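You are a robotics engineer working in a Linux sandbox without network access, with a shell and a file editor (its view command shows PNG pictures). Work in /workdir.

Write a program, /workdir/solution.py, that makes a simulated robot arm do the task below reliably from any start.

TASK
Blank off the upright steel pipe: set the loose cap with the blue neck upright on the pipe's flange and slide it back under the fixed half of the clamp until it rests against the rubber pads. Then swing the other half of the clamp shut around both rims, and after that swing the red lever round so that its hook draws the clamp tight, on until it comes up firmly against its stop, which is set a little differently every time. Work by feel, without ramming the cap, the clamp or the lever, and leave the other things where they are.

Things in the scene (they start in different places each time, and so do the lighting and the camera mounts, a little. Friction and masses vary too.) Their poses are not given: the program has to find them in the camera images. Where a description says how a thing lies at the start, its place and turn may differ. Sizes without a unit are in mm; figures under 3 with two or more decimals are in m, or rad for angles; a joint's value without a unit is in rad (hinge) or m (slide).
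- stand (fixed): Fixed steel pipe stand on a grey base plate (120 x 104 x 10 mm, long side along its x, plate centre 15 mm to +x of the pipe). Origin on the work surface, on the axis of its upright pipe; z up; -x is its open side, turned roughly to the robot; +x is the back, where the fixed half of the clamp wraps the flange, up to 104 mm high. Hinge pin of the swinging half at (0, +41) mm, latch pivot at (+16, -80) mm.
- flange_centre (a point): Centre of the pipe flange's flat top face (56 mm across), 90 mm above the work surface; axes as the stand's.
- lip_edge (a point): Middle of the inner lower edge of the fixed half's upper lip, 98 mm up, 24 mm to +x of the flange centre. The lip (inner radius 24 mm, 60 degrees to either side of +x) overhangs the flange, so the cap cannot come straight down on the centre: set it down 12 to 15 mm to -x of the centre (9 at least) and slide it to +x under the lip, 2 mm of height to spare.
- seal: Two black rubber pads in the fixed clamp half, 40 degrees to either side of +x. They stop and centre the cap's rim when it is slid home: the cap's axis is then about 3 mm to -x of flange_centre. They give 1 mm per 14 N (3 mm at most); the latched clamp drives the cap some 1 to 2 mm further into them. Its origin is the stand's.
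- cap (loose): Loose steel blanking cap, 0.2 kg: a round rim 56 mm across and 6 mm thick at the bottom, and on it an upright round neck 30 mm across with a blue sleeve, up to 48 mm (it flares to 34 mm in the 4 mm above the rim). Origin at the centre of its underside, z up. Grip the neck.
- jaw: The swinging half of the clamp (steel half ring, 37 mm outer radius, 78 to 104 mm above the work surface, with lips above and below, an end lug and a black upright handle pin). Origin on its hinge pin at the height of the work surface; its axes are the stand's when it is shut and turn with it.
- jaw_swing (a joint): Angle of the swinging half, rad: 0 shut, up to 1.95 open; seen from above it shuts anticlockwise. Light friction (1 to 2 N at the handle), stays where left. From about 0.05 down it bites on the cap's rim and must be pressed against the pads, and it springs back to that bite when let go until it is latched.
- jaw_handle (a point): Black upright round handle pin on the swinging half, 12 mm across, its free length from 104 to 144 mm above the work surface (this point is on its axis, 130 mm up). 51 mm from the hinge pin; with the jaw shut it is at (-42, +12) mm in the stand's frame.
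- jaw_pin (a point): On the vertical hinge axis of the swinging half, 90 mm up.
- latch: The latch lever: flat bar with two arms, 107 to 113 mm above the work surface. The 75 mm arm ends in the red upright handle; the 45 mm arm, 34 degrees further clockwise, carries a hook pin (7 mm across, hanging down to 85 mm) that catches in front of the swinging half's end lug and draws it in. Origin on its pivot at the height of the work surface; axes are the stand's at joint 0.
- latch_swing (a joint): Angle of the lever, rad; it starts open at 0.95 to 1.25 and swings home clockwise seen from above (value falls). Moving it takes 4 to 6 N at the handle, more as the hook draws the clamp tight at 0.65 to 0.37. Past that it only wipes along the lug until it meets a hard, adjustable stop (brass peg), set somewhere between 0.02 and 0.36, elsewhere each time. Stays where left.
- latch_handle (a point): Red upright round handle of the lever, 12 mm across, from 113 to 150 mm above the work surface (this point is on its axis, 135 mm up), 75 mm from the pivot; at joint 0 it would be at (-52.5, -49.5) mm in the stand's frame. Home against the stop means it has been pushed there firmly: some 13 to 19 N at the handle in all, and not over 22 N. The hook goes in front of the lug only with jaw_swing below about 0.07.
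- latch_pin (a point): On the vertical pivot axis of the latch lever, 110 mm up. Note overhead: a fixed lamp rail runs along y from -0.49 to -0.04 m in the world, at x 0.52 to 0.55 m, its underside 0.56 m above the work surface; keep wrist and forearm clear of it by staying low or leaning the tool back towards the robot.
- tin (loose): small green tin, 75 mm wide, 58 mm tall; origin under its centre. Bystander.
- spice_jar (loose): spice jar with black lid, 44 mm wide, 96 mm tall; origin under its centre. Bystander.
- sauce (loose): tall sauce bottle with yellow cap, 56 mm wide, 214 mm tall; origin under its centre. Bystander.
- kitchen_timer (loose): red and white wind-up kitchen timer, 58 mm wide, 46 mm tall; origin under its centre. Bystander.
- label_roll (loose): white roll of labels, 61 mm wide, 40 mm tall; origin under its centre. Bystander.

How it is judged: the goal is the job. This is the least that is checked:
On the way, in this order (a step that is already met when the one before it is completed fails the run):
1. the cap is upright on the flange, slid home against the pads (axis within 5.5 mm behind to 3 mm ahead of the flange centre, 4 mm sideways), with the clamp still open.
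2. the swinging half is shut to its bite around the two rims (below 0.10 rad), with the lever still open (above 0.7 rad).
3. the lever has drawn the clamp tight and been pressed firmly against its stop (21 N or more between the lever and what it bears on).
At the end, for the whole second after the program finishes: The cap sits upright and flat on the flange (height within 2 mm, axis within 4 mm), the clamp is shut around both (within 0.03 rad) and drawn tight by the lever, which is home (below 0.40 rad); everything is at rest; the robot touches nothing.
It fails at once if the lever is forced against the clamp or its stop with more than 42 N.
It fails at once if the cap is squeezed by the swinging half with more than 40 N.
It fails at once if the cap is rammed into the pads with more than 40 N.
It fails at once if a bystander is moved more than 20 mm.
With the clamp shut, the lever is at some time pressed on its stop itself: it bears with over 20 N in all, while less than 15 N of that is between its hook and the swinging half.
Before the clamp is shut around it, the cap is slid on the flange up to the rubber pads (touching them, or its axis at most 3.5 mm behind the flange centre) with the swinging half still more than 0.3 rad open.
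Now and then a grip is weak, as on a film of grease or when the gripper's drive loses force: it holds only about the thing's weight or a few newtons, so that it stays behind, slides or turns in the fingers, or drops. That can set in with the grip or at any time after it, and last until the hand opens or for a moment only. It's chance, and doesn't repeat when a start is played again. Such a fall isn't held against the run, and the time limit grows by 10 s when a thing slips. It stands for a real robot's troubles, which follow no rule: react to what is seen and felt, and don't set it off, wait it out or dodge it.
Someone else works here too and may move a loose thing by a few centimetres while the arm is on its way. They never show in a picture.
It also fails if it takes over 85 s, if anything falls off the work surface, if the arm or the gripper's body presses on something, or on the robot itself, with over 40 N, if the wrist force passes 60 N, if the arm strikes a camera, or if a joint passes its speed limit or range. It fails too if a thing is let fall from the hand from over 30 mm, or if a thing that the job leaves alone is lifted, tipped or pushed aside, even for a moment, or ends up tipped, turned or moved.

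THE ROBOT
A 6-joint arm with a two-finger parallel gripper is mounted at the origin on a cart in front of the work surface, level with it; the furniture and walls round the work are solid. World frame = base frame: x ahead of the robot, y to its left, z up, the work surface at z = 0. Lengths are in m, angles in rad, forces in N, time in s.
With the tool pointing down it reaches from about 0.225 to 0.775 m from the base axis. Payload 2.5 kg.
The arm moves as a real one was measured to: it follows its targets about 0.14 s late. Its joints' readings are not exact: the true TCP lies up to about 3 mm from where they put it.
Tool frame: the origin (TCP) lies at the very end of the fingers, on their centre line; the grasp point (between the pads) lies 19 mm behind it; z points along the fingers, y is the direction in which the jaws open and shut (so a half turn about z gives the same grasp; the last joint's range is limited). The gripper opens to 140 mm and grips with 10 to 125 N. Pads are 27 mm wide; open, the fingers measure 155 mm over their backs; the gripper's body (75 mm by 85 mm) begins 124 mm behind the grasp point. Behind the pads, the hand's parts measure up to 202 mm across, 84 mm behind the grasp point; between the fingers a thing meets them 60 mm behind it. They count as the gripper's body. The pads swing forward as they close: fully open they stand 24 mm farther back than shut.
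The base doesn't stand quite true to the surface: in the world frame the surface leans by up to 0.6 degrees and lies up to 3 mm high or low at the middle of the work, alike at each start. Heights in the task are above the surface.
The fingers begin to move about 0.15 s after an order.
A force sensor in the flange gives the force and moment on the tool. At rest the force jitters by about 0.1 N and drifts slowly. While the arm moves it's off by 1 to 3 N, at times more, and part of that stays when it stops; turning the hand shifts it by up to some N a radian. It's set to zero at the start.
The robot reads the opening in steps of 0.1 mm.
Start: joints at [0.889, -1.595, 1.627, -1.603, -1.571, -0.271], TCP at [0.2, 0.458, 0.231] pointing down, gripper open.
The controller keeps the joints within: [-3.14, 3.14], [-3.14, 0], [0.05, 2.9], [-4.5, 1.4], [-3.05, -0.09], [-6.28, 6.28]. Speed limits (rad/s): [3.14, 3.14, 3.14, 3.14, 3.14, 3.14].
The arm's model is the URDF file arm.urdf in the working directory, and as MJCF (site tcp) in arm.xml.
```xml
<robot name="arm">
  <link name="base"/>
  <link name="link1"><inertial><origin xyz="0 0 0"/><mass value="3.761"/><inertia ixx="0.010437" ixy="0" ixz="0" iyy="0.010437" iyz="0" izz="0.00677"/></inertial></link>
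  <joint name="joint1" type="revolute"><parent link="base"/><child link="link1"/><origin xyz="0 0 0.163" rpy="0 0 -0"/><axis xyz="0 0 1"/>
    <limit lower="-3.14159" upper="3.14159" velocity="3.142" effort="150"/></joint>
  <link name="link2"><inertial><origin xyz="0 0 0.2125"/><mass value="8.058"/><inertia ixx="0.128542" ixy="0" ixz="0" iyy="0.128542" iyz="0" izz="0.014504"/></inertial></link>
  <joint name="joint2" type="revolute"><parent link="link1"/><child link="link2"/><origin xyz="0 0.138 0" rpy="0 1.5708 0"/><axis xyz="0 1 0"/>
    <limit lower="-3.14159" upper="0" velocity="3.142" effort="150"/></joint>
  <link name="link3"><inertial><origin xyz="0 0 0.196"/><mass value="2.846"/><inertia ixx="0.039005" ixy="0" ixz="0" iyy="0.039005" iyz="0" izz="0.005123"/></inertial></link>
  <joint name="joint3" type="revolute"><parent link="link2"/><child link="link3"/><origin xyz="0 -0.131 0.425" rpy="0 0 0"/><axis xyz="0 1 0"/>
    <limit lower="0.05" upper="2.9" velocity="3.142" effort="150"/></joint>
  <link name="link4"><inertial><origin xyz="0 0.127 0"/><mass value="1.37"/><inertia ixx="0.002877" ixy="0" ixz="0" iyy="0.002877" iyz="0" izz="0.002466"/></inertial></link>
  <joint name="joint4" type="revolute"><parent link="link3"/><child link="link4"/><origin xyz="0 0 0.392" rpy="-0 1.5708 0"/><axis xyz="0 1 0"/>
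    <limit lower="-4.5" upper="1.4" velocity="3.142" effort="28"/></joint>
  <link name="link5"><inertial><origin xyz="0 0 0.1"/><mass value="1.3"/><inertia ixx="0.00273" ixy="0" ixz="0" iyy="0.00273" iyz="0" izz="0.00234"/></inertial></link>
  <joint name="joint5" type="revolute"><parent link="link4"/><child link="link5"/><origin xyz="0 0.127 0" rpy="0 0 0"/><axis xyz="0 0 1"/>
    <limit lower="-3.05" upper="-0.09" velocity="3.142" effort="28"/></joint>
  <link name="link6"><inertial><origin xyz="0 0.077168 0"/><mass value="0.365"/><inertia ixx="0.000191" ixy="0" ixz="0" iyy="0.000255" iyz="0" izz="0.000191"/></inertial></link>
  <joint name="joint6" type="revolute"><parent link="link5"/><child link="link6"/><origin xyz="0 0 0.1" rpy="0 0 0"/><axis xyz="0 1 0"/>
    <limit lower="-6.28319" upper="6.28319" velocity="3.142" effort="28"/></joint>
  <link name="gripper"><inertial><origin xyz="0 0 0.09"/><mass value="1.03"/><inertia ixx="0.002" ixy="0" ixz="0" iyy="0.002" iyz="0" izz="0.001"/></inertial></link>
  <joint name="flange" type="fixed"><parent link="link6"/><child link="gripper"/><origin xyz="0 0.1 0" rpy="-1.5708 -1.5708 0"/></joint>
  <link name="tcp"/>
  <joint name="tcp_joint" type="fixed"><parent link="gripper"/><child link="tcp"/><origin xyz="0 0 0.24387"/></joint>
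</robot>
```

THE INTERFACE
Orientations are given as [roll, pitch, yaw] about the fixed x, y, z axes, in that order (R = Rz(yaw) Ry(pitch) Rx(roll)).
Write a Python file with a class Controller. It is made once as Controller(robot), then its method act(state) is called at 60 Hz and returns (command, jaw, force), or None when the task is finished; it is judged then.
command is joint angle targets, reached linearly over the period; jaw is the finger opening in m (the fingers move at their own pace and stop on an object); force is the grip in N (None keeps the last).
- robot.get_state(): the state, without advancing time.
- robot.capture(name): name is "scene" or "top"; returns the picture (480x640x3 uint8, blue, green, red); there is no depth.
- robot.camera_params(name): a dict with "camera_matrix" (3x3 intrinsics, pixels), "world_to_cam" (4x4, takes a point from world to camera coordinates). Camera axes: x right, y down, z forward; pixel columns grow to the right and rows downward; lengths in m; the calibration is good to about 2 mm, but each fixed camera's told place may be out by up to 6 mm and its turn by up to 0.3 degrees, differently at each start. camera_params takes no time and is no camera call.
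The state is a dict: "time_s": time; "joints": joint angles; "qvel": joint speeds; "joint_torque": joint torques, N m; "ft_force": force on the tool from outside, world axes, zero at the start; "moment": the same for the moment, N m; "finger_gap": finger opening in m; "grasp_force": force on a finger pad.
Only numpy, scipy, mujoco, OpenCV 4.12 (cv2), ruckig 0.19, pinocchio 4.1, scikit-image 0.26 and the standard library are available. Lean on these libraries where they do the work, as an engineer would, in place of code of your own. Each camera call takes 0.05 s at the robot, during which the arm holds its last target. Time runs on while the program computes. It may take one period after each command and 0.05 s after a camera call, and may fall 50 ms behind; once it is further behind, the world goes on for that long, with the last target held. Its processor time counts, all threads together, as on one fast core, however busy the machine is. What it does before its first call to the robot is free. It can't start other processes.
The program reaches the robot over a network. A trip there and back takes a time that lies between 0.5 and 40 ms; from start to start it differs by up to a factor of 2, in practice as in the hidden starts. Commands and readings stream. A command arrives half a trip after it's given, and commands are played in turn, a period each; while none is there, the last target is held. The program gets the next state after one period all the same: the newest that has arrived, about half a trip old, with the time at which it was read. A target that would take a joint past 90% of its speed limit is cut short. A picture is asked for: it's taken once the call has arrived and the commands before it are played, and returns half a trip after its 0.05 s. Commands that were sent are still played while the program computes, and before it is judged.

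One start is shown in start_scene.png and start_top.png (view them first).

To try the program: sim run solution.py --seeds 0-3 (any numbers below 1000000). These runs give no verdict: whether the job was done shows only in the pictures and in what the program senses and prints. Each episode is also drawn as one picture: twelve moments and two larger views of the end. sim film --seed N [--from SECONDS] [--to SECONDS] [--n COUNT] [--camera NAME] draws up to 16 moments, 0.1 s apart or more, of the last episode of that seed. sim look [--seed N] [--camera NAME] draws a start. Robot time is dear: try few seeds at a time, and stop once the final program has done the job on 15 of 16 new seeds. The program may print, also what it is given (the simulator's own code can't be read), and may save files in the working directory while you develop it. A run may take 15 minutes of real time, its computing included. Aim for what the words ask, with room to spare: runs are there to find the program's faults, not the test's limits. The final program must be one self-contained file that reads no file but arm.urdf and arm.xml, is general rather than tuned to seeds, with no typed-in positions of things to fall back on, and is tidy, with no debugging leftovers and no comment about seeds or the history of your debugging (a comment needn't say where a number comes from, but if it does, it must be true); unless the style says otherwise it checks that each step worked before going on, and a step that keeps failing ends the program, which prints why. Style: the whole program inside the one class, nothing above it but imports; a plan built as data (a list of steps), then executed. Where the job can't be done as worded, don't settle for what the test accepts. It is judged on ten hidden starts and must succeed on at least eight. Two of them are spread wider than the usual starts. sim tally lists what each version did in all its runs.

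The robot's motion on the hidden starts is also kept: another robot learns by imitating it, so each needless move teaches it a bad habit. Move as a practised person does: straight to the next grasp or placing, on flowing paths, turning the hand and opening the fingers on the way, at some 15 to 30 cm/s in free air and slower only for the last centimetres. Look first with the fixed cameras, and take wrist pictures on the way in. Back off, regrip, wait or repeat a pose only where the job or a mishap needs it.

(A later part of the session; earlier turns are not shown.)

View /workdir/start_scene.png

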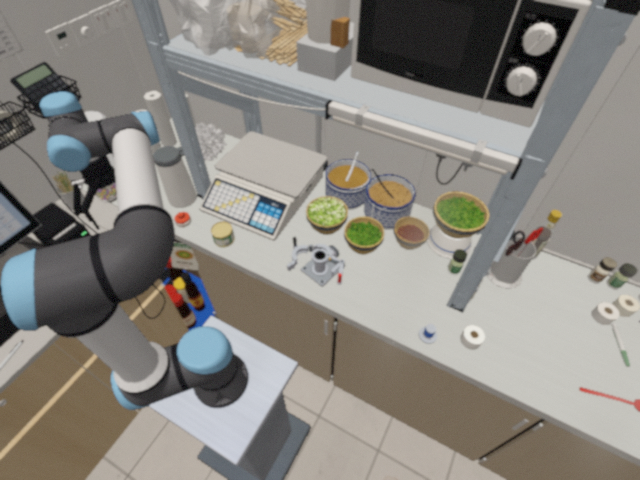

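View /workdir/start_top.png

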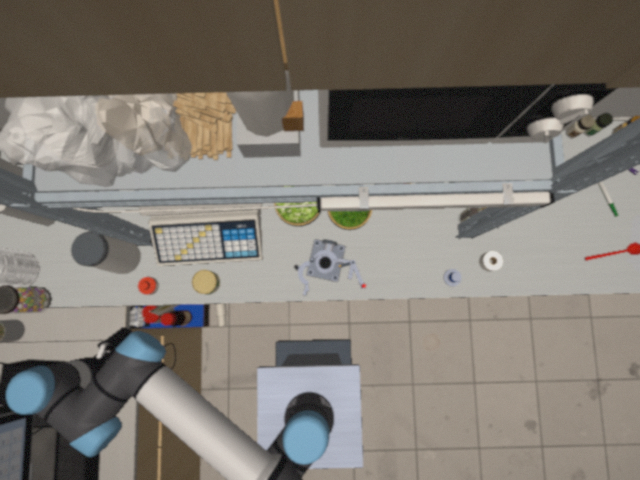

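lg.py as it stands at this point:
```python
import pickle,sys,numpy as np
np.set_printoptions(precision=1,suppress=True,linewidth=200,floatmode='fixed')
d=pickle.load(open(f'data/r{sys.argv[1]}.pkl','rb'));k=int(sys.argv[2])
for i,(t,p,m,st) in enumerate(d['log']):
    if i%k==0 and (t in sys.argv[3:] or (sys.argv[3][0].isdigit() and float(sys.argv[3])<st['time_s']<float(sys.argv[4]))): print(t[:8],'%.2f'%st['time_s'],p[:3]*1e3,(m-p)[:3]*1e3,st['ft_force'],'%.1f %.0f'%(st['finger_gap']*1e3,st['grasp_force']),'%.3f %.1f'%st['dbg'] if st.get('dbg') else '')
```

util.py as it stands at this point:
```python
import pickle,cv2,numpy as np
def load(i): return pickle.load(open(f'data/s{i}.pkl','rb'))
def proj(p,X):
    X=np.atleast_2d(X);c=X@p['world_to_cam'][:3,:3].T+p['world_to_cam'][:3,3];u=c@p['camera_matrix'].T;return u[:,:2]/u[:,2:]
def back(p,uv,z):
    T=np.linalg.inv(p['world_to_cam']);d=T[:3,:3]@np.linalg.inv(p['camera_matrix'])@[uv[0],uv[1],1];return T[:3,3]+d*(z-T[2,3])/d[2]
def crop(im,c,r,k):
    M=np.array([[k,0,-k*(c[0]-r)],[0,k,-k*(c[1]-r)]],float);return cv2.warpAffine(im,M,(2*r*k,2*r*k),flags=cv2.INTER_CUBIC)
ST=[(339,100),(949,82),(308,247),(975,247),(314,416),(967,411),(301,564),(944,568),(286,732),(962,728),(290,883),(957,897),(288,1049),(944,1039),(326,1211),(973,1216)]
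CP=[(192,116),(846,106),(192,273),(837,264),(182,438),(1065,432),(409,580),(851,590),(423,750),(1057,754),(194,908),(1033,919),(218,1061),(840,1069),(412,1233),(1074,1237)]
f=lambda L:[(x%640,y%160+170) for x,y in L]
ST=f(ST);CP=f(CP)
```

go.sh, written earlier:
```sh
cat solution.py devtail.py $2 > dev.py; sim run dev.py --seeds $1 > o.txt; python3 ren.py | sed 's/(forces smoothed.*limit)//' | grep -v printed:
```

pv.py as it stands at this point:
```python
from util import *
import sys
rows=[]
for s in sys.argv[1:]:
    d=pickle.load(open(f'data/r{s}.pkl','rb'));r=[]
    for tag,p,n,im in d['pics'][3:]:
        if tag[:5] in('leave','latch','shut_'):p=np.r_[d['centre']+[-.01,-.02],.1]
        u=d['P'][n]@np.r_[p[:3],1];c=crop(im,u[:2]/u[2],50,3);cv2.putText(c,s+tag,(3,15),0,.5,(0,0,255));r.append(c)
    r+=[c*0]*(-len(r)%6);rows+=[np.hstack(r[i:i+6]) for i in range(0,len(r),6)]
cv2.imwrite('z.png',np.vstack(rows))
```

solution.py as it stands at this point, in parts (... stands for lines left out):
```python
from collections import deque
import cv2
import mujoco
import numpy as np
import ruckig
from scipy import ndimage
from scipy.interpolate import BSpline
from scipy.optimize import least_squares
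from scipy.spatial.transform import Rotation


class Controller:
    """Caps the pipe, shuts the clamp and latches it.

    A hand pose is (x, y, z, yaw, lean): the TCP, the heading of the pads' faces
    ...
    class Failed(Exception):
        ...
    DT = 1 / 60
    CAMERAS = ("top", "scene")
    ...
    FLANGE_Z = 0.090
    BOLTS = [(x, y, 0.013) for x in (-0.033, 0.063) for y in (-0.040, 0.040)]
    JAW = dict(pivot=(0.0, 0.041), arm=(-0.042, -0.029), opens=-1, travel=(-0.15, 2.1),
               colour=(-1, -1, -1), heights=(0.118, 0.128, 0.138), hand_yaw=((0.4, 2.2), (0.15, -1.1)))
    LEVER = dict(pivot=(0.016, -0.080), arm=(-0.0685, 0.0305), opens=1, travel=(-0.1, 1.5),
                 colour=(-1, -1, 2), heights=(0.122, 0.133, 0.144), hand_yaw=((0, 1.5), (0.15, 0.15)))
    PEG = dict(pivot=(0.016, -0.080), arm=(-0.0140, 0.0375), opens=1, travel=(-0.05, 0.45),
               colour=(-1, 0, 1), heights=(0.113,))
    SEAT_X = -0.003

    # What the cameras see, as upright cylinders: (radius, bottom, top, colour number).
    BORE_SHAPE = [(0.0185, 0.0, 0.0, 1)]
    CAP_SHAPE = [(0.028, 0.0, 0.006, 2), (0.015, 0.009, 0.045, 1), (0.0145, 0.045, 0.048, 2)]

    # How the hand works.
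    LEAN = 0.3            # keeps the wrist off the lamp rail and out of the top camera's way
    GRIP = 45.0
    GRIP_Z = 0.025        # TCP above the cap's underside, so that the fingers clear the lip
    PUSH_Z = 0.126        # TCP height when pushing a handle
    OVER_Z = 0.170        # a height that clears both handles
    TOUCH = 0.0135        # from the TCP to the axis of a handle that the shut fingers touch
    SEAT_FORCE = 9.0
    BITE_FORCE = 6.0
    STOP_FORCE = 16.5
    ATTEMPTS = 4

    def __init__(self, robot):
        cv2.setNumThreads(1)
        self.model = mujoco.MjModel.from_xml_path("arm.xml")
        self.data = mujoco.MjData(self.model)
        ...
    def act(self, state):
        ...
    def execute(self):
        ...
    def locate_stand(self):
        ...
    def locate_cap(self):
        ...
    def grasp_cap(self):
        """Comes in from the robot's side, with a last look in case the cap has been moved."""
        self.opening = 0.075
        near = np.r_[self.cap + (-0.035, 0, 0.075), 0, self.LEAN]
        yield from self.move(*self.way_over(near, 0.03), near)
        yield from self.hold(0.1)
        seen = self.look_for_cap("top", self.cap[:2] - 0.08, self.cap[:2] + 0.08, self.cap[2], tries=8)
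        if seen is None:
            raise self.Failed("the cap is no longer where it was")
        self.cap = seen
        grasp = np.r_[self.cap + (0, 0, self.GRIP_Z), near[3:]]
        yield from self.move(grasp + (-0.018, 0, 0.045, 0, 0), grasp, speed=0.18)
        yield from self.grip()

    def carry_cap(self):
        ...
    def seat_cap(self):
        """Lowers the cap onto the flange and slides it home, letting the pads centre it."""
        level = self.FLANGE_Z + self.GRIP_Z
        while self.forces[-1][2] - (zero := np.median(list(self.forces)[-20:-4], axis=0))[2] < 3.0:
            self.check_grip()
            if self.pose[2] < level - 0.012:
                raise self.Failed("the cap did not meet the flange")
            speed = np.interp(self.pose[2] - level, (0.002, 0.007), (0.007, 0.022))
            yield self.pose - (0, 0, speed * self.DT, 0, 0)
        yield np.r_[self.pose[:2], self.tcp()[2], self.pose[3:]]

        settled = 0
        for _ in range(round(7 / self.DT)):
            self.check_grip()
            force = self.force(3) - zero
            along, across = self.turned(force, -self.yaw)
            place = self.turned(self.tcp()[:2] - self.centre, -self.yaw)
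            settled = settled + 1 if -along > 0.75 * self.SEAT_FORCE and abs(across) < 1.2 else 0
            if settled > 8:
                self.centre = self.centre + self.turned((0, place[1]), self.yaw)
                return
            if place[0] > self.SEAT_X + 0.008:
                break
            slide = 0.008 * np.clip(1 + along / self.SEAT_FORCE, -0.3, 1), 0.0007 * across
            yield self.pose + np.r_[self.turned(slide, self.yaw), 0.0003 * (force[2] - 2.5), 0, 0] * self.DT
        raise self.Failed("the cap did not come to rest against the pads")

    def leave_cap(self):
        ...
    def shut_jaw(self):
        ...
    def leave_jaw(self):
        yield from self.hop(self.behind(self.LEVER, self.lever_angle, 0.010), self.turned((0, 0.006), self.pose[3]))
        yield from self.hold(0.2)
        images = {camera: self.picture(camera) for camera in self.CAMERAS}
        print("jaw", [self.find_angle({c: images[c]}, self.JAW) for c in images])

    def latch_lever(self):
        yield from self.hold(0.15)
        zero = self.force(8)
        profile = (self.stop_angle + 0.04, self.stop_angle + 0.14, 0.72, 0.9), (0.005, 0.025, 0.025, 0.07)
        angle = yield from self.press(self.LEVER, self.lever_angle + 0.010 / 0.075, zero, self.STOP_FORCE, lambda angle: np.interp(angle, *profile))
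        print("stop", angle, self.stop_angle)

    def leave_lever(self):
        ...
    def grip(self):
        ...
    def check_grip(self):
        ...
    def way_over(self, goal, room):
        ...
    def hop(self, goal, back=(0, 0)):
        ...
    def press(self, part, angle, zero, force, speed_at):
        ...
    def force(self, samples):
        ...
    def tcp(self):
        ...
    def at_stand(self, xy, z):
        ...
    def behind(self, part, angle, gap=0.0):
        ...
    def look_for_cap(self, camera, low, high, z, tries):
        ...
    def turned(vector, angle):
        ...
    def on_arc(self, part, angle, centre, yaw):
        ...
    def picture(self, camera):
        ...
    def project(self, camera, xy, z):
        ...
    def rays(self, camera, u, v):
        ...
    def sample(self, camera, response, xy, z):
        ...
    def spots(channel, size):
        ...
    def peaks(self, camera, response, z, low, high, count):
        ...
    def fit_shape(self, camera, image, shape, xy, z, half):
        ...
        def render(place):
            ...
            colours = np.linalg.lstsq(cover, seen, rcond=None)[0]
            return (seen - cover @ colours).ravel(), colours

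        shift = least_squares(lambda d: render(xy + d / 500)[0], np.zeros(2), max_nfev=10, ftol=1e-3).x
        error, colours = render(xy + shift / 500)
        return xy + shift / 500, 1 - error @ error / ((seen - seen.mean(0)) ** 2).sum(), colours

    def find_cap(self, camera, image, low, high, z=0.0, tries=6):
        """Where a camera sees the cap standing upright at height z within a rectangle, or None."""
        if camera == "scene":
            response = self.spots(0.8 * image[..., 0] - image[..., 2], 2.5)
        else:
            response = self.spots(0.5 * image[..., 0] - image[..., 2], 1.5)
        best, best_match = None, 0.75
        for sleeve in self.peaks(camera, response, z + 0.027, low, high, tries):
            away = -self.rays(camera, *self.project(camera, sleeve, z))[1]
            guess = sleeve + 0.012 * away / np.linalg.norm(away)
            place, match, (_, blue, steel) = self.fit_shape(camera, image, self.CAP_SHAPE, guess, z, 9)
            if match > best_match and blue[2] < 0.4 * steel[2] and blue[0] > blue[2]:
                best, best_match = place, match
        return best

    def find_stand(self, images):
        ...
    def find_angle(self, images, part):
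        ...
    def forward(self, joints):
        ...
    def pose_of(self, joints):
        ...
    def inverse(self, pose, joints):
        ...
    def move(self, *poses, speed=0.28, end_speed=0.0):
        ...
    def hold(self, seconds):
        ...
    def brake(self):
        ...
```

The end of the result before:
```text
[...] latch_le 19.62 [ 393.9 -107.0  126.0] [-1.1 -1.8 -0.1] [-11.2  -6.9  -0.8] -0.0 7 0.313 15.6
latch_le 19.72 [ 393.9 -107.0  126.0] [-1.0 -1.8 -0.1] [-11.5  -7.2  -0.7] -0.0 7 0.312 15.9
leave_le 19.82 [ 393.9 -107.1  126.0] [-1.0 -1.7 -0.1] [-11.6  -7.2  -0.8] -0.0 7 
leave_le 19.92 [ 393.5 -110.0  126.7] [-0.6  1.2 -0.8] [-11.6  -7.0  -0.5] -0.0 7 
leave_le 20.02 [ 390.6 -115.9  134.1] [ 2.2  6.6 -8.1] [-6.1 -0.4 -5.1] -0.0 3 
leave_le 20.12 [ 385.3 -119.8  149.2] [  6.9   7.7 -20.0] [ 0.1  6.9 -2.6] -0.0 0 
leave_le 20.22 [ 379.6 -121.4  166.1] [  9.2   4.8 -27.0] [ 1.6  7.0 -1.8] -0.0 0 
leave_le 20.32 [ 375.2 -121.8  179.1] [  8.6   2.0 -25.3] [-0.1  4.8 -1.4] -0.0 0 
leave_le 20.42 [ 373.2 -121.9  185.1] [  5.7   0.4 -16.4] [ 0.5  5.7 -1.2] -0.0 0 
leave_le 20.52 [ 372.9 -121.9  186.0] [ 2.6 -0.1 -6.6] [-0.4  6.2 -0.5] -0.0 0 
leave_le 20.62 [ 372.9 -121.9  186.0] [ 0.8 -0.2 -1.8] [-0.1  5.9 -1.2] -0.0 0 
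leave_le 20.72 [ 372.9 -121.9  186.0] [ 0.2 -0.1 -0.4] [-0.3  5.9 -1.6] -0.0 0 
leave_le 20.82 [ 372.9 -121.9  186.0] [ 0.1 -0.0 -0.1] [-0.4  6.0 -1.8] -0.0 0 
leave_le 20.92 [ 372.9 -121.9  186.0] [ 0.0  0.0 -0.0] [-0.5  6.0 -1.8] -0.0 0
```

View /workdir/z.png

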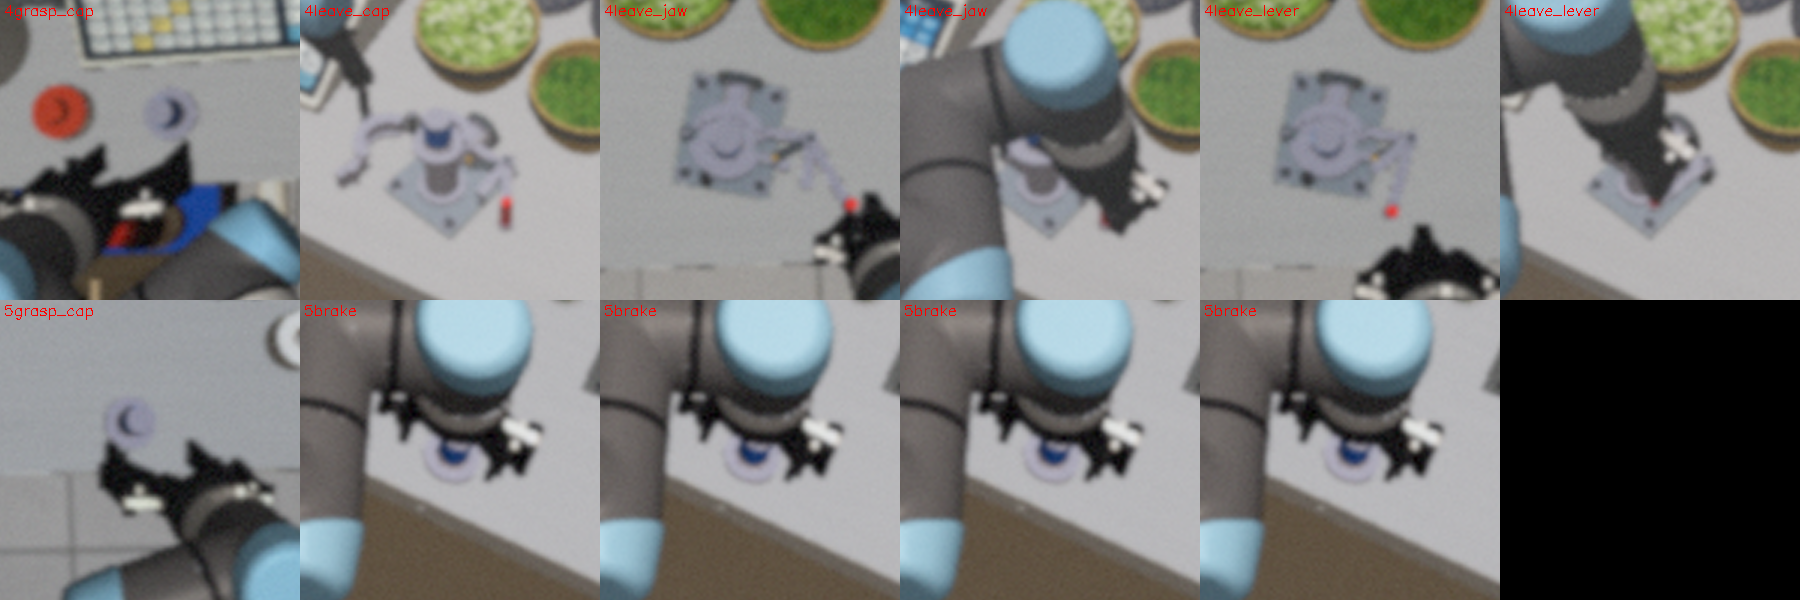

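```bash
cd /workdir; sed -i 's/(-0.035, 0, 0.075)/(-0.05, 0, 0.07)/; s/STOP_FORCE = 16.5/STOP_FORCE = 17.5/' solution.py
cat > inj.py <<'E'
B2=Controller
class Controller(B2):
    def carry_cap(s):
        if not hasattr(s,'inj'): s.inj=1;s.centre=s.centre+s.turned((0,.005 if s.cap[1]>0 else -.006),s.yaw)
        yield from super().carry_cap()
E
sh go.sh 4-5 inj.py; python3 pv.py 4 5; python3 lg.py 4 6 seat_cap;python3 lg.py 5 6 seat_cap
```

```text
seed 4: stopped at 17.04 s: the force at the wrist passed 60 N (17.04 s, 0.24 s of it while the program computed)
  peaks : {'wrist_N': 63.31, 'joint_speed': 0.59}
      look 0.2 scene [0.416 0.38  0.   ]
      look 2.2 top [0.42 0.38 0.  ]
    cap [-6.638  4.818] 0.8502394654104739 [[0.441 0.401 0.413]
     [0.139 0.061 0.038]
     [0.449 0.389 0.405]]
    bite -0.16399447912666884
seed 5: ran (25.61 s, 0.12 s of it while the program computed)
  peaks : {'wrist_N': 17.96, 'joint_speed': 0.61}
      look 0.1 scene [ 0.404 -0.388  0.   ]
      look 4.2 top [ 0.401 -0.387  0.   ]
    cap [-4.79  -2.103] 0.7744255344083629 [[0.41  0.367 0.375]
     [0.133 0.047 0.029]
     [0.478 0.399 0.416]]
    bite 0.05883944147174383
    jaw [0.04600000000000018, 0.21800000000000033]
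    stop 0.2069408233153656 0.2900000000000003
    end [0.02200000000000016, 0.0020000000000001406, 0.3120000000000004, 0.3120000000000004]
    done: the pipe is capped and the clamp is latched
    yaw -0.11 [ 0.468 -0.073] shift [-0.536 -4.766] data/e_1799215434305631.pkl
seed 4 drawn, picture: /workdir/pics/film_22_4.png
seed 5 drawn, picture: /workdir/pics/film_22_5.png
2 run

seat_cap 5.88 [453.3 -32.6 130.8] [-0.3  0.4  5.6] [-0.3  6.4 -3.6] 26.4 45 
seat_cap 5.98 [453.3 -32.6 128.6] [-0.2  0.2  4.1] [ 0.4  6.5 -3.2] 26.4 45 
seat_cap 6.08 [453.3 -32.6 126.4] [-0.2  0.1  3.8] [ 0.4  6.9 -3.2] 26.4 45 
seat_cap 6.18 [453.3 -32.6 124.2] [-0.2  0.1  3.7] [ 0.4  6.8 -3.2] 26.4 45 
seat_cap 6.28 [453.3 -32.6 122.0] [-0.2  0.1  3.7] [-0.3  6.5 -2.8] 26.4 45 
seat_cap 6.38 [453.3 -32.6 120.1] [-0.2  0.1  3.4] [ 0.6  6.1 -2.8] 26.4 45 
seat_cap 6.48 [453.3 -32.6 118.6] [-0.2  0.1  2.7] [-0.1  6.7 -3.2] 26.4 45 
seat_cap 6.58 [453.3 -32.6 117.6] [-0.2  0.1  2.0] [-0.1  7.1 -3.0] 26.4 45 
seat_cap 6.68 [453.3 -32.6 116.8] [-0.2  0.1  1.4] [ 0.2  6.6 -2.9] 26.4 45 
seat_cap 6.78 [453.3 -32.6 116.1] [-0.2  0.1  1.1] [ 0.5  6.7 -3.2] 26.4 45 
seat_cap 6.88 [453.3 -32.6 115.4] [-0.2  0.1  1.0] [ 0.9  6.9 -2.9] 26.4 45 
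seat_cap 6.98 [453.3 -32.6 114.7] [-0.2  0.0  1.0] [ 1.2  6.5 -2.9] 26.4 45 
seat_cap 7.08 [453.7 -32.7 115.6] [-0.3  0.1 -0.1] [-0.2  7.1  3.2] 26.4 46 
seat_cap 7.18 [454.4 -32.8 115.6] [-0.9  0.2 -0.1] [0.3 6.8 0.2] 26.4 46 
seat_cap 7.28 [455.2 -33.0 115.6] [-1.2  0.3 -0.0] [ 0.6  6.8 -1.0] 26.4 46 
seat_cap 7.38 [455.9 -33.2 115.6] [-1.4  0.3 -0.0] [ 0.2  6.9 -1.5] 26.4 46 
seat_cap 7.48 [456.7 -33.3 115.6] [-1.3  0.3 -0.0] [-0.2  6.8 -1.3] 26.4 46 
seat_cap 7.58 [457.4 -33.5 115.6] [-1.3  0.3 -0.0] [-0.4  7.1 -1.5] 26.4 46 
seat_cap 7.68 [458.1 -33.6 115.5] [-1.3  0.2  0.0] [-0.1  7.0 -1.5] 26.4 46 
seat_cap 7.78 [458.8 -33.8 115.5] [-1.2  0.3  0.1] [-0.1  7.1 -1.1] 26.4 46 
seat_cap 7.88 [459.5 -34.0 115.5] [-1.2  0.2  0.1] [ 0.8  7.3 -0.9] 26.4 46 
seat_cap 7.98 [460.2 -34.1 115.5] [-1.2  0.2  0.1] [-0.2  7.9 -0.7] 26.4 46 
seat_cap 8.08 [460.9 -34.2 115.5] [-1.2  0.2  0.1] [-0.3  7.3 -0.7] 26.4 46 
seat_cap 8.18 [461.6 -34.3 115.5] [-1.2  0.2  0.1] [-0.2  7.1 -0.7] 26.4 46 
seat_cap 8.28 [462.3 -34.4 115.5] [-1.2  0.1  0.1] [-0.2  7.8  0.0] 26.4 46 
seat_cap 8.38 [463.0 -34.5 115.5] [-1.1  0.1  0.1] [-0.5  7.5 -0.4] 26.4 46 
seat_cap 8.48 [463.7 -34.6 115.5] [-1.1  0.2  0.1] [-0.9  7.6 -0.1] 26.4 46 
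seat_cap 8.58 [464.3 -34.8 115.5] [-1.1  0.1  0.1] [-0.7  7.1 -0.5] 26.4 46 
seat_cap 8.68 [465.0 -34.9 115.5] [-1.1  0.2  0.1] [-0.3  7.1 -0.2] 26.4 46 
seat_cap 8.78 [465.7 -35.1 115.5] [-1.1  0.2  0.1] [-0.3  7.3  0.0] 26.4 46 
seat_cap 8.88 [466.4 -35.2 115.5] [-1.1  0.2  0.1] [-0.5  7.0  0.1] 26.4 46 
seat_cap 8.98 [467.1 -35.4 115.5] [-1.1  0.2  0.1] [-1.5  7.0  0.6] 26.4 46 
seat_cap 9.08 [467.5 -35.5 115.6] [-1.0  0.2  0.0] [-5.3  7.3  4.5] 26.4 46 
seat_cap 9.18 [467.6 -35.6 115.8] [-0.6  0.1 -0.0] [-8.4  7.9  6.7] 26.4 46 
seat_cap 7.71 [453.0 -72.5 132.6] [-0.4 -0.7  9.7] [ 2.5 -2.2 -3.1] 26.5 45 
seat_cap 7.81 [453.0 -72.5 130.4] [-0.4  0.0  5.2] [ 2.1 -1.2 -2.5] 26.5 45 
seat_cap 7.91 [453.0 -72.5 128.2] [-0.3  0.1  3.9] [ 2.9 -2.0 -1.9] 26.5 45 
seat_cap 8.01 [453.0 -72.5 126.0] [-0.2  0.1  3.7] [ 2.8 -1.1 -2.0] 26.5 45 
seat_cap 8.11 [453.0 -72.5 123.8] [-0.2  0.1  3.6] [ 2.8 -1.3 -1.9] 26.5 45 
seat_cap 8.21 [453.0 -72.5 121.6] [-0.2  0.1  3.6] [ 2.2 -1.4 -1.7] 26.5 45 
seat_cap 8.31 [453.0 -72.5 119.8] [-0.2  0.1  3.2] [ 2.5 -1.2 -1.9] 26.5 45 
seat_cap 8.41 [453.0 -72.5 118.4] [-0.3  0.1  2.5] [ 2.8 -1.2 -2.6] 26.5 45 
seat_cap 8.51 [453.0 -72.5 117.4] [-0.2  0.1  1.8] [ 2.5 -1.2 -2.0] 26.5 45 
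seat_cap 8.61 [453.0 -72.5 116.7] [-0.2  0.1  1.3] [ 2.7 -1.0 -1.7] 26.5 45 
seat_cap 8.71 [453.0 -72.5 116.0] [-0.2  0.1  1.0] [ 3.1 -1.6 -1.7] 26.5 45 
seat_cap 8.81 [453.0 -72.5 115.3] [-0.3  0.1  0.9] [ 2.4 -2.1 -1.3] 26.5 45 
seat_cap 8.91 [453.3 -72.5 116.0] [-0.3  0.0 -0.1] [ 2.0 -1.6  1.4] 27.5 29 
seat_cap 9.01 [454.0 -72.6 116.0] [-1.0  0.1 -0.3] [ 1.7 -1.5  0.8] 27.7 23 
seat_cap 9.11 [454.7 -72.7 116.0] [-1.2  0.2 -0.2] [ 1.9 -1.1 -0.2] 27.7 23 
seat_cap 9.21 [455.4 -72.8 116.0] [-1.4  0.2 -0.2] [ 2.1 -1.3 -0.4] 27.7 23 
seat_cap 9.31 [456.2 -72.9 115.9] [-1.4  0.2 -0.1] [ 1.9 -1.3  0.1] 27.7 23 
seat_cap 9.41 [456.9 -73.0 115.9] [-1.4  0.2 -0.1] [ 1.9 -1.4 -0.2] 27.7 23 
seat_cap 9.51 [457.6 -73.1 115.9] [-1.4  0.2 -0.1] [ 1.7 -1.7  0.2] 27.9 23 
seat_cap 9.61 [458.3 -73.2 115.9] [-1.3  0.2 -0.1] [ 1.7 -1.5  0.8] 27.9 23 
seat_cap 9.71 [459.0 -73.3 115.9] [-1.3  0.2 -0.1] [ 2.1 -1.2  0.5] 27.9 23 
seat_cap 9.81 [459.7 -73.4 115.9] [-1.3  0.2 -0.1] [ 1.7 -1.2  0.7] 27.9 23 
seat_cap 9.91 [460.4 -73.5 115.9] [-1.3  0.2 -0.0] [ 1.7 -1.0  0.4] 27.9 23 
seat_cap 10.01 [461.1 -73.5 115.9] [-1.3  0.2 -0.0] [ 1.8 -1.4  0.4] 27.9 23 
seat_cap 10.11 [461.8 -73.6 115.9] [-1.3  0.1 -0.1] [ 1.0 -0.8  1.4] 27.9 23 
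seat_cap 10.21 [462.4 -73.7 115.9] [-1.2  0.2 -0.1] [ 0.5 -0.3  1.5] 27.9 23 
seat_cap 10.31 [463.0 -73.7 115.9] [-1.2  0.2 -0.1] [ 0.4 -0.1  1.4] 27.9 23 
seat_cap 10.41 [463.5 -73.7 115.9] [-1.1  0.1 -0.1] [ 0.3 -0.1  1.5] 27.9 23 
seat_cap 10.51 [464.1 -73.7 116.0] [-1.1  0.2 -0.2] [0.1 0.2 1.3] 27.9 23 
seat_cap 10.61 [464.7 -73.7 116.0] [-1.1  0.2 -0.1] [0.2 0.1 0.9] 27.9 23 
seat_cap 10.71 [465.2 -73.7 116.0] [-1.1  0.2 -0.2] [0.1 0.1 1.4] 27.9 23 
seat_cap 10.81 [465.8 -73.7 116.0] [-1.1  0.1 -0.1] [0.4 0.2 1.3] 27.9 23 
seat_cap 10.91 [466.3 -73.6 116.0] [-1.1  0.1 -0.1] [-0.3 -0.1  1.5] 27.9 23 
seat_cap 11.01 [466.9 -73.6 116.1] [-1.1  0.1 -0.1] [ 0.1 -0.1  1.4] 27.9 23 
seat_cap 11.11 [467.4 -73.6 116.1] [-1.1  0.2 -0.2] [0.3 0.1 1.4] 27.9 23 
seat_cap 11.21 [468.0 -73.6 116.1] [-1.2  0.2 -0.2] [ 0.4 -0.2  1.1] 27.9 23 
seat_cap 11.31 [468.6 -73.6 116.1] [-1.2  0.2 -0.2] [0.3 0.2 1.0] 27.9 23 
seat_cap 11.41 [469.2 -73.6 116.1] [-1.2  0.2 -0.1] [0.4 0.2 1.2] 27.9 23 
seat_cap 11.51 [469.7 -73.6 116.2] [-1.1  0.2 -0.2] [0.1 0.1 1.0] 27.9 23 
seat_cap 11.61 [470.3 -73.6 116.2] [-1.1  0.1 -0.1] [0.6 0.4 1.3] 27.9 23 
seat_cap 11.71 [470.8 -73.6 116.2] [-1.1  0.2 -0.2] [0.1 0.1 1.4] 27.9 23 
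seat_cap 11.81 [471.4 -73.6 116.2] [-1.1  0.1 -0.1] [-0.5 -0.2  0.9] 27.9 23 
seat_cap 11.91 [471.7 -73.5 116.3] [-0.9  0.1 -0.2] [-4.5  0.7  6.1] 26.5 49 
seat_cap 12.01 [471.7 -73.4 116.5] [-0.6 -0.0 -0.3] [-6.1  1.3  7.3] 26.5 49 
seat_cap 12.11 [471.7 -73.3 116.7] [-0.4 -0.1 -0.4] [-5.8  0.6  6.1] 26.5 49 
seat_cap 12.21 [471.8 -73.3 116.8] [-0.5 -0.0 -0.5] [-4.1 -0.0  3.4] 26.5 48
```

```bash
cd /workdir; python3 - <<'E'
s=open('solution.py').read()
s=s.replace('''self.pose[3:]]

        settled = 0
''','''self.pose[3:]]
        yield from self.hold(0.05)
        self.picture("top")

        settled = 0
''').replace('self.lever_angle, 0.010','self.lever_angle, 0.018').replace('0.010 / 0.075','0.018 / 0.075')
open('solution.py','w').write(s)
E
sh go.sh 0-3; python3 - <<'E'
from util import *
rows=[]
for s in range(4):
    d=pickle.load(open(f'data/r{s}.pkl','rb'));r=[]
    for tag,p,n,im in d['pics'][3:7]:
        if n=='scene':p=np.r_[d['centre'],.11]
        u=d['P'][n]@np.r_[p[:3],1];r.append(crop(im,u[:2]/u[2],25,8)[40:-40])
    rows.append(np.hstack(r))
cv2.imwrite('z.png',np.vstack(rows))
E
```

View /workdir/z.png

```text
seed 0: ran (22.72 s)
  peaks : {'wrist_N': 17.5, 'joint_speed': 0.59}
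      look 0.2 scene [0.405 0.369 0.   ]
      look 1.9 top [0.404 0.367 0.   ]
    cap [-2.79   0.139] 0.8425539914266534 [[0.439 0.46  0.479]
     [0.166 0.079 0.055]
     [0.458 0.461 0.469]]
    bite -0.026586812474051615
    jaw [0.03800000000000017, -0.15]
    stop 0.2963207597020493 0.32600000000000035
    end [0.010000000000000148, -0.025999999999999884, 0.3480000000000004, 0.36000000000000043]
    done: the pipe is capped and the clamp is latched
    yaw -0.24 [ 0.45  -0.091] shift [-0.03  -0.122] data/e_1799215490982548.pkl
seed 1: ran (23.04 s, 0.11 s of it while the program computed)
  peaks : {'wrist_N': 17.08, 'joint_speed': 0.62}
      look 0.2 scene [0.412 0.308 0.   ]
      look 2.1 top [0.413 0.307 0.   ]
    cap [-6.383  4.337] 0.824883050704542 [[0.334 0.379 0.387]
     [0.154 0.051 0.016]
     [0.383 0.428 0.429]]
    bite -0.10939398227855655
    jaw [0.03400000000000017, 1.3900000000000015]
    stop 0.109067844107173 0.11000000000000014
    end [0.014000000000000151, 0.7420000000000008, 0.10800000000000018, 0.10000000000000017]
    done: the pipe is capped and the clamp is latched
    yaw 0.22 [ 0.477 -0.019] shift [ 0.067 -0.292] data/e_1799215491227370.pkl
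seed 2: ran (22.79 s)
  peaks : {'wrist_N': 18.26, 'joint_speed': 0.6}; upsets: ['cap was moved 19 mm at 1.3 s']
      look 0.2 scene [0.406 0.371 0.   ]
      look 1.9 top [0.423 0.363 0.   ]
    cap [-6.371  2.739] 0.8594565917289672 [[0.457 0.479 0.496]
     [0.123 0.029 0.006]
     [0.488 0.5   0.508]]
    bite -0.10763821018559895
    jaw [0.02200000000000016, 0.0740000000000002]
    stop 0.24360224473272007 0.24200000000000027
    end [0.014000000000000151, -0.049999999999999906, 0.2400000000000003, 0.26400000000000035]
    done: the pipe is capped and the clamp is latched
    yaw -0.20 [ 0.471 -0.006] shift [-0.009 -0.044] data/e_1799215492612361.pkl
seed 3: ran (22.88 s, 0.1 s of it while the program computed)
  peaks : {'wrist_N': 17.55, 'joint_speed': 0.6}; upsets: ['cap was moved 25 mm at 0.9 s']
      look 0.1 scene [0.428 0.352 0.   ]
      look 2.1 top [0.417 0.375 0.   ]
    cap [-3.138 -1.051] 0.7892109504491188 [[0.374 0.385 0.411]
     [0.102 0.03  0.011]
     [0.397 0.387 0.421]]
    bite 0.026585394554840814
    jaw [0.03800000000000017, 0.23800000000000035]
    stop 0.1854595383713408 0.2540000000000003
    end [0.018000000000000155, 0.010000000000000148, 0.28000000000000036, 0.26000000000000034]
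    done: the pipe is capped and the clamp is latched
    yaw 0.04 [ 0.47  -0.088] shift [-0.001  0.031] data/e_1799215491443230.pkl
seed 0 drawn, picture: /workdir/pics/film_26_0.png
seed 1 drawn, picture: /workdir/pics/film_26_1.png
seed 2 drawn, picture: /workdir/pics/film_26_2.png
seed 3 drawn, picture: /workdir/pics/film_26_3.png
4 run
```

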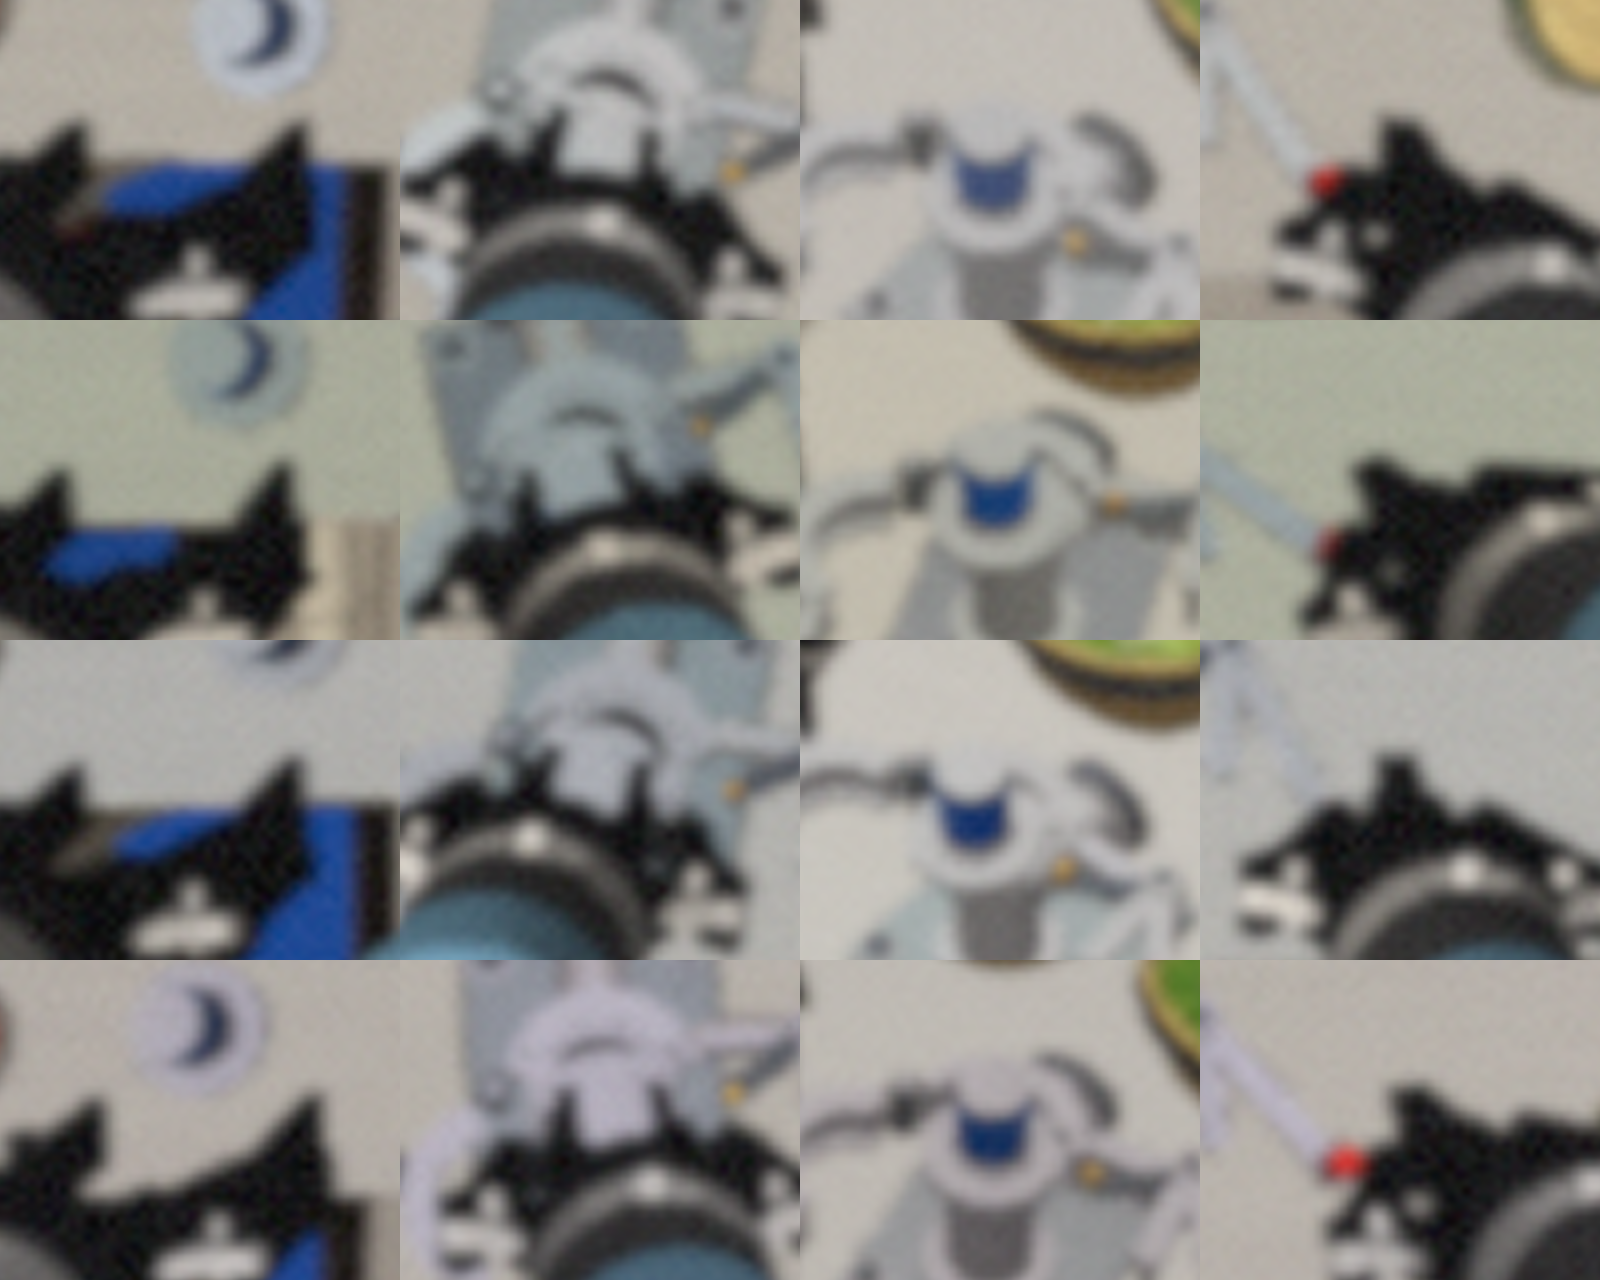

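```bash
cd /workdir; python3 - <<'E'
s=open('solution.py').read()
s=s.replace('from scipy.spatial.transform','from scipy.spatial import ConvexHull\nfrom scipy.spatial.transform')
s=s.replace('''    def find_cap(self''','''    def fit_fingers(self, image, joints, gap):
        """How far the top camera sees the black fingertips from where the joints put them, or None."""
        tcp, R = self.forward(joints)

        def pixels(points, side):
            world = tcp + (np.array(points) + (0, gap / 2, 0)) * (1, side, 1) @ R.T
            return self.project("top", world[:, :2], world[:, 2:])

        solids = [[(sign * x, y, z) for x, y, z in corners for sign in (-1, 1)] for corners in self.FINGER_SHAPE]
        outlines = [ConvexHull(pixels(solid, side)).equations for solid in solids for side in (-1, 1)]
        tips = np.vstack([pixels([(0.0135, 0.004, -0.004)], side) for side in (-1, 1)])
        low, high = tips.min(0).astype(int) - 13, tips.max(0).astype(int) + 14
        grid = np.stack(np.meshgrid(np.arange(low[0], high[0]), np.arange(low[1], high[1])), -1)
        seen = image[grid[..., 1].clip(0, 479), grid[..., 0].clip(0, 639)].mean(-1) ** GAM

        def render(shift):
            outside = np.min([((grid - shift) @ edges[:, :2].T + edges[:, 2]).max(-1) for edges in outlines], 0)
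            return cv2.GaussianBlur(np.clip(0.5 + outside, 0, 1), (7, 7), 0.85)

        def near_tips(shift):
            return np.linalg.norm(grid[..., None, :] - tips - shift, axis=-1).min(-1) < RAD

        def error(shift):
            basis = np.c_[render(shift)[mask], np.ones(mask.sum())]
            return seen[mask] - basis @ np.linalg.lstsq(basis, seen[mask], rcond=None)[0]

        inner = np.s_[6:-6, 6:-6]
        score = cv2.matchTemplate(seen, np.float32(render(0)[inner]), cv2.TM_CCOEFF_NORMED,
                                  mask=np.uint8(near_tips(0)[inner]))
        shift = np.array(cv2.minMaxLoc(score)[3]) - 6.0
        mask = near_tips(shift)
        fit = least_squares(error, shift, max_nfev=8)
        self.q=1-fit.fun.var() / seen[mask].var()
        if fit.fun.var() > 0.25 * seen[mask].var():
            return None
        foot, slope = self.rays("top", *(self.project("top", tcp[:2], tcp[2]) + fit.x))
        return foot + slope * tcp[2] - tcp[:2]

    def find_cap(self''',1)
s=s.replace('''
    # How the hand works''','''    # A finger's pad and the link behind it, as corners (half width, out from the pad's face, tool z).
    FINGER_SHAPE = [[(0.0135, 0, 0), (0.0135, 0.0075, 0), (0.0135, 0, -0.065), (0.0135, 0.013, -0.065)],
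                    [(0.018, 0.004, -0.066), (0.018, 0.030, -0.066), (0.018, 0, -0.1), (0.018, 0.035, -0.1)]]

    # How the hand works''')
open('solution.py','w').write(s)
E
cat > tf.py <<'E'
from util import *
import solution,mujoco,time
np.set_printoptions(precision=1,suppress=True,linewidth=200)
C=solution.Controller;c=C.__new__(C);c.model=mujoco.MjModel.from_xml_path('arm.xml');c.data=mujoco.MjData(c.model)
for solution.GAM,solution.RAD in((1,4),(1,5),(1.6,4.5),(2.2,4.5)):
  print()
  for s in range(4):
    d=pickle.load(open(f'data/r{s}.pkl','rb'));c.projection=d['P'];o=[]
    for (tag,p,n,im),gap in zip(d['pics'][3:8],(.075,.03,0,0,0)):
        if n!='top':continue
        j=min(d['log'],key=lambda l:np.abs(l[2]-p).sum())[3]['joints'];j=c.inverse(p,j);t=time.time()
        r=c.fit_fingers(im.astype(np.float32)/255,j,gap)
        o+=[None if r is None else 1e3*c.turned(r-(d['seen']['top']-d['seen']['scene'])/2,-d['yaw']),'%.2f'%c.q]
    print(s,*o,'%.3f'%(time.time()-t))
E
python3 tf.py
```

```text

0 [-4.   2.8] 0.99 [-4.5  0.9] 0.83 [-2.6  0.7] 0.96 0.009
1 [-4.1  7.6] 0.97 [-5.7  5. ] 0.82 [-1.6  5. ] 0.95 0.012
2 [-5.5  6.8] 0.98 None 0.74 [-2.9  4.1] 0.90 0.011
3 [-6.2  0.7] 0.98 [-5.  -2.3] 0.85 [-2.3 -2.7] 0.93 0.008

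0 [-4.   2.6] 0.98 [-6.4  1.2] 0.83 [-3.1  0.3] 0.94 0.009
1 [-4.4  7.7] 0.97 [-7.   5.4] 0.80 [-2.9  5. ] 0.92 0.008
2 [-5.7  6.8] 0.98 [-6.4  6.1] 0.75 [-3.7  4.1] 0.90 0.010
3 [-6.5  0.8] 0.97 [-6.1 -2.4] 0.85 [-2.9 -3. ] 0.92 0.010

0 [-2.8  2.7] 0.99 [-4.5  0.9] 0.84 [-2.   0.8] 0.97 0.009
1 [-3.2  7. ] 0.98 [-5.8  5.1] 0.78 [-1.5  5.2] 0.93 0.011
2 [-4.4  6.6] 0.99 None 0.71 [-1.7  4.3] 0.94 0.014
3 [-4.7 -0.3] 0.98 [-2.8 -2.6] 0.84 [-0.9 -1.8] 0.97 0.010

0 [-1.5  2.8] 0.99 [-2.3  0.8] 0.80 [-0.9  1.4] 0.98 0.008
1 [-2.3  6.5] 0.99 [-4.1  5.5] 0.75 [-0.6  6.1] 0.93 0.011
2 [-2.9  6.5] 0.99 None 0.67 [-1.   4.6] 0.98 0.010
3 [-3.7 -0.7] 0.99 [-2.3 -2.4] 0.83 [-0.3 -1.3] 0.98 0.008
```

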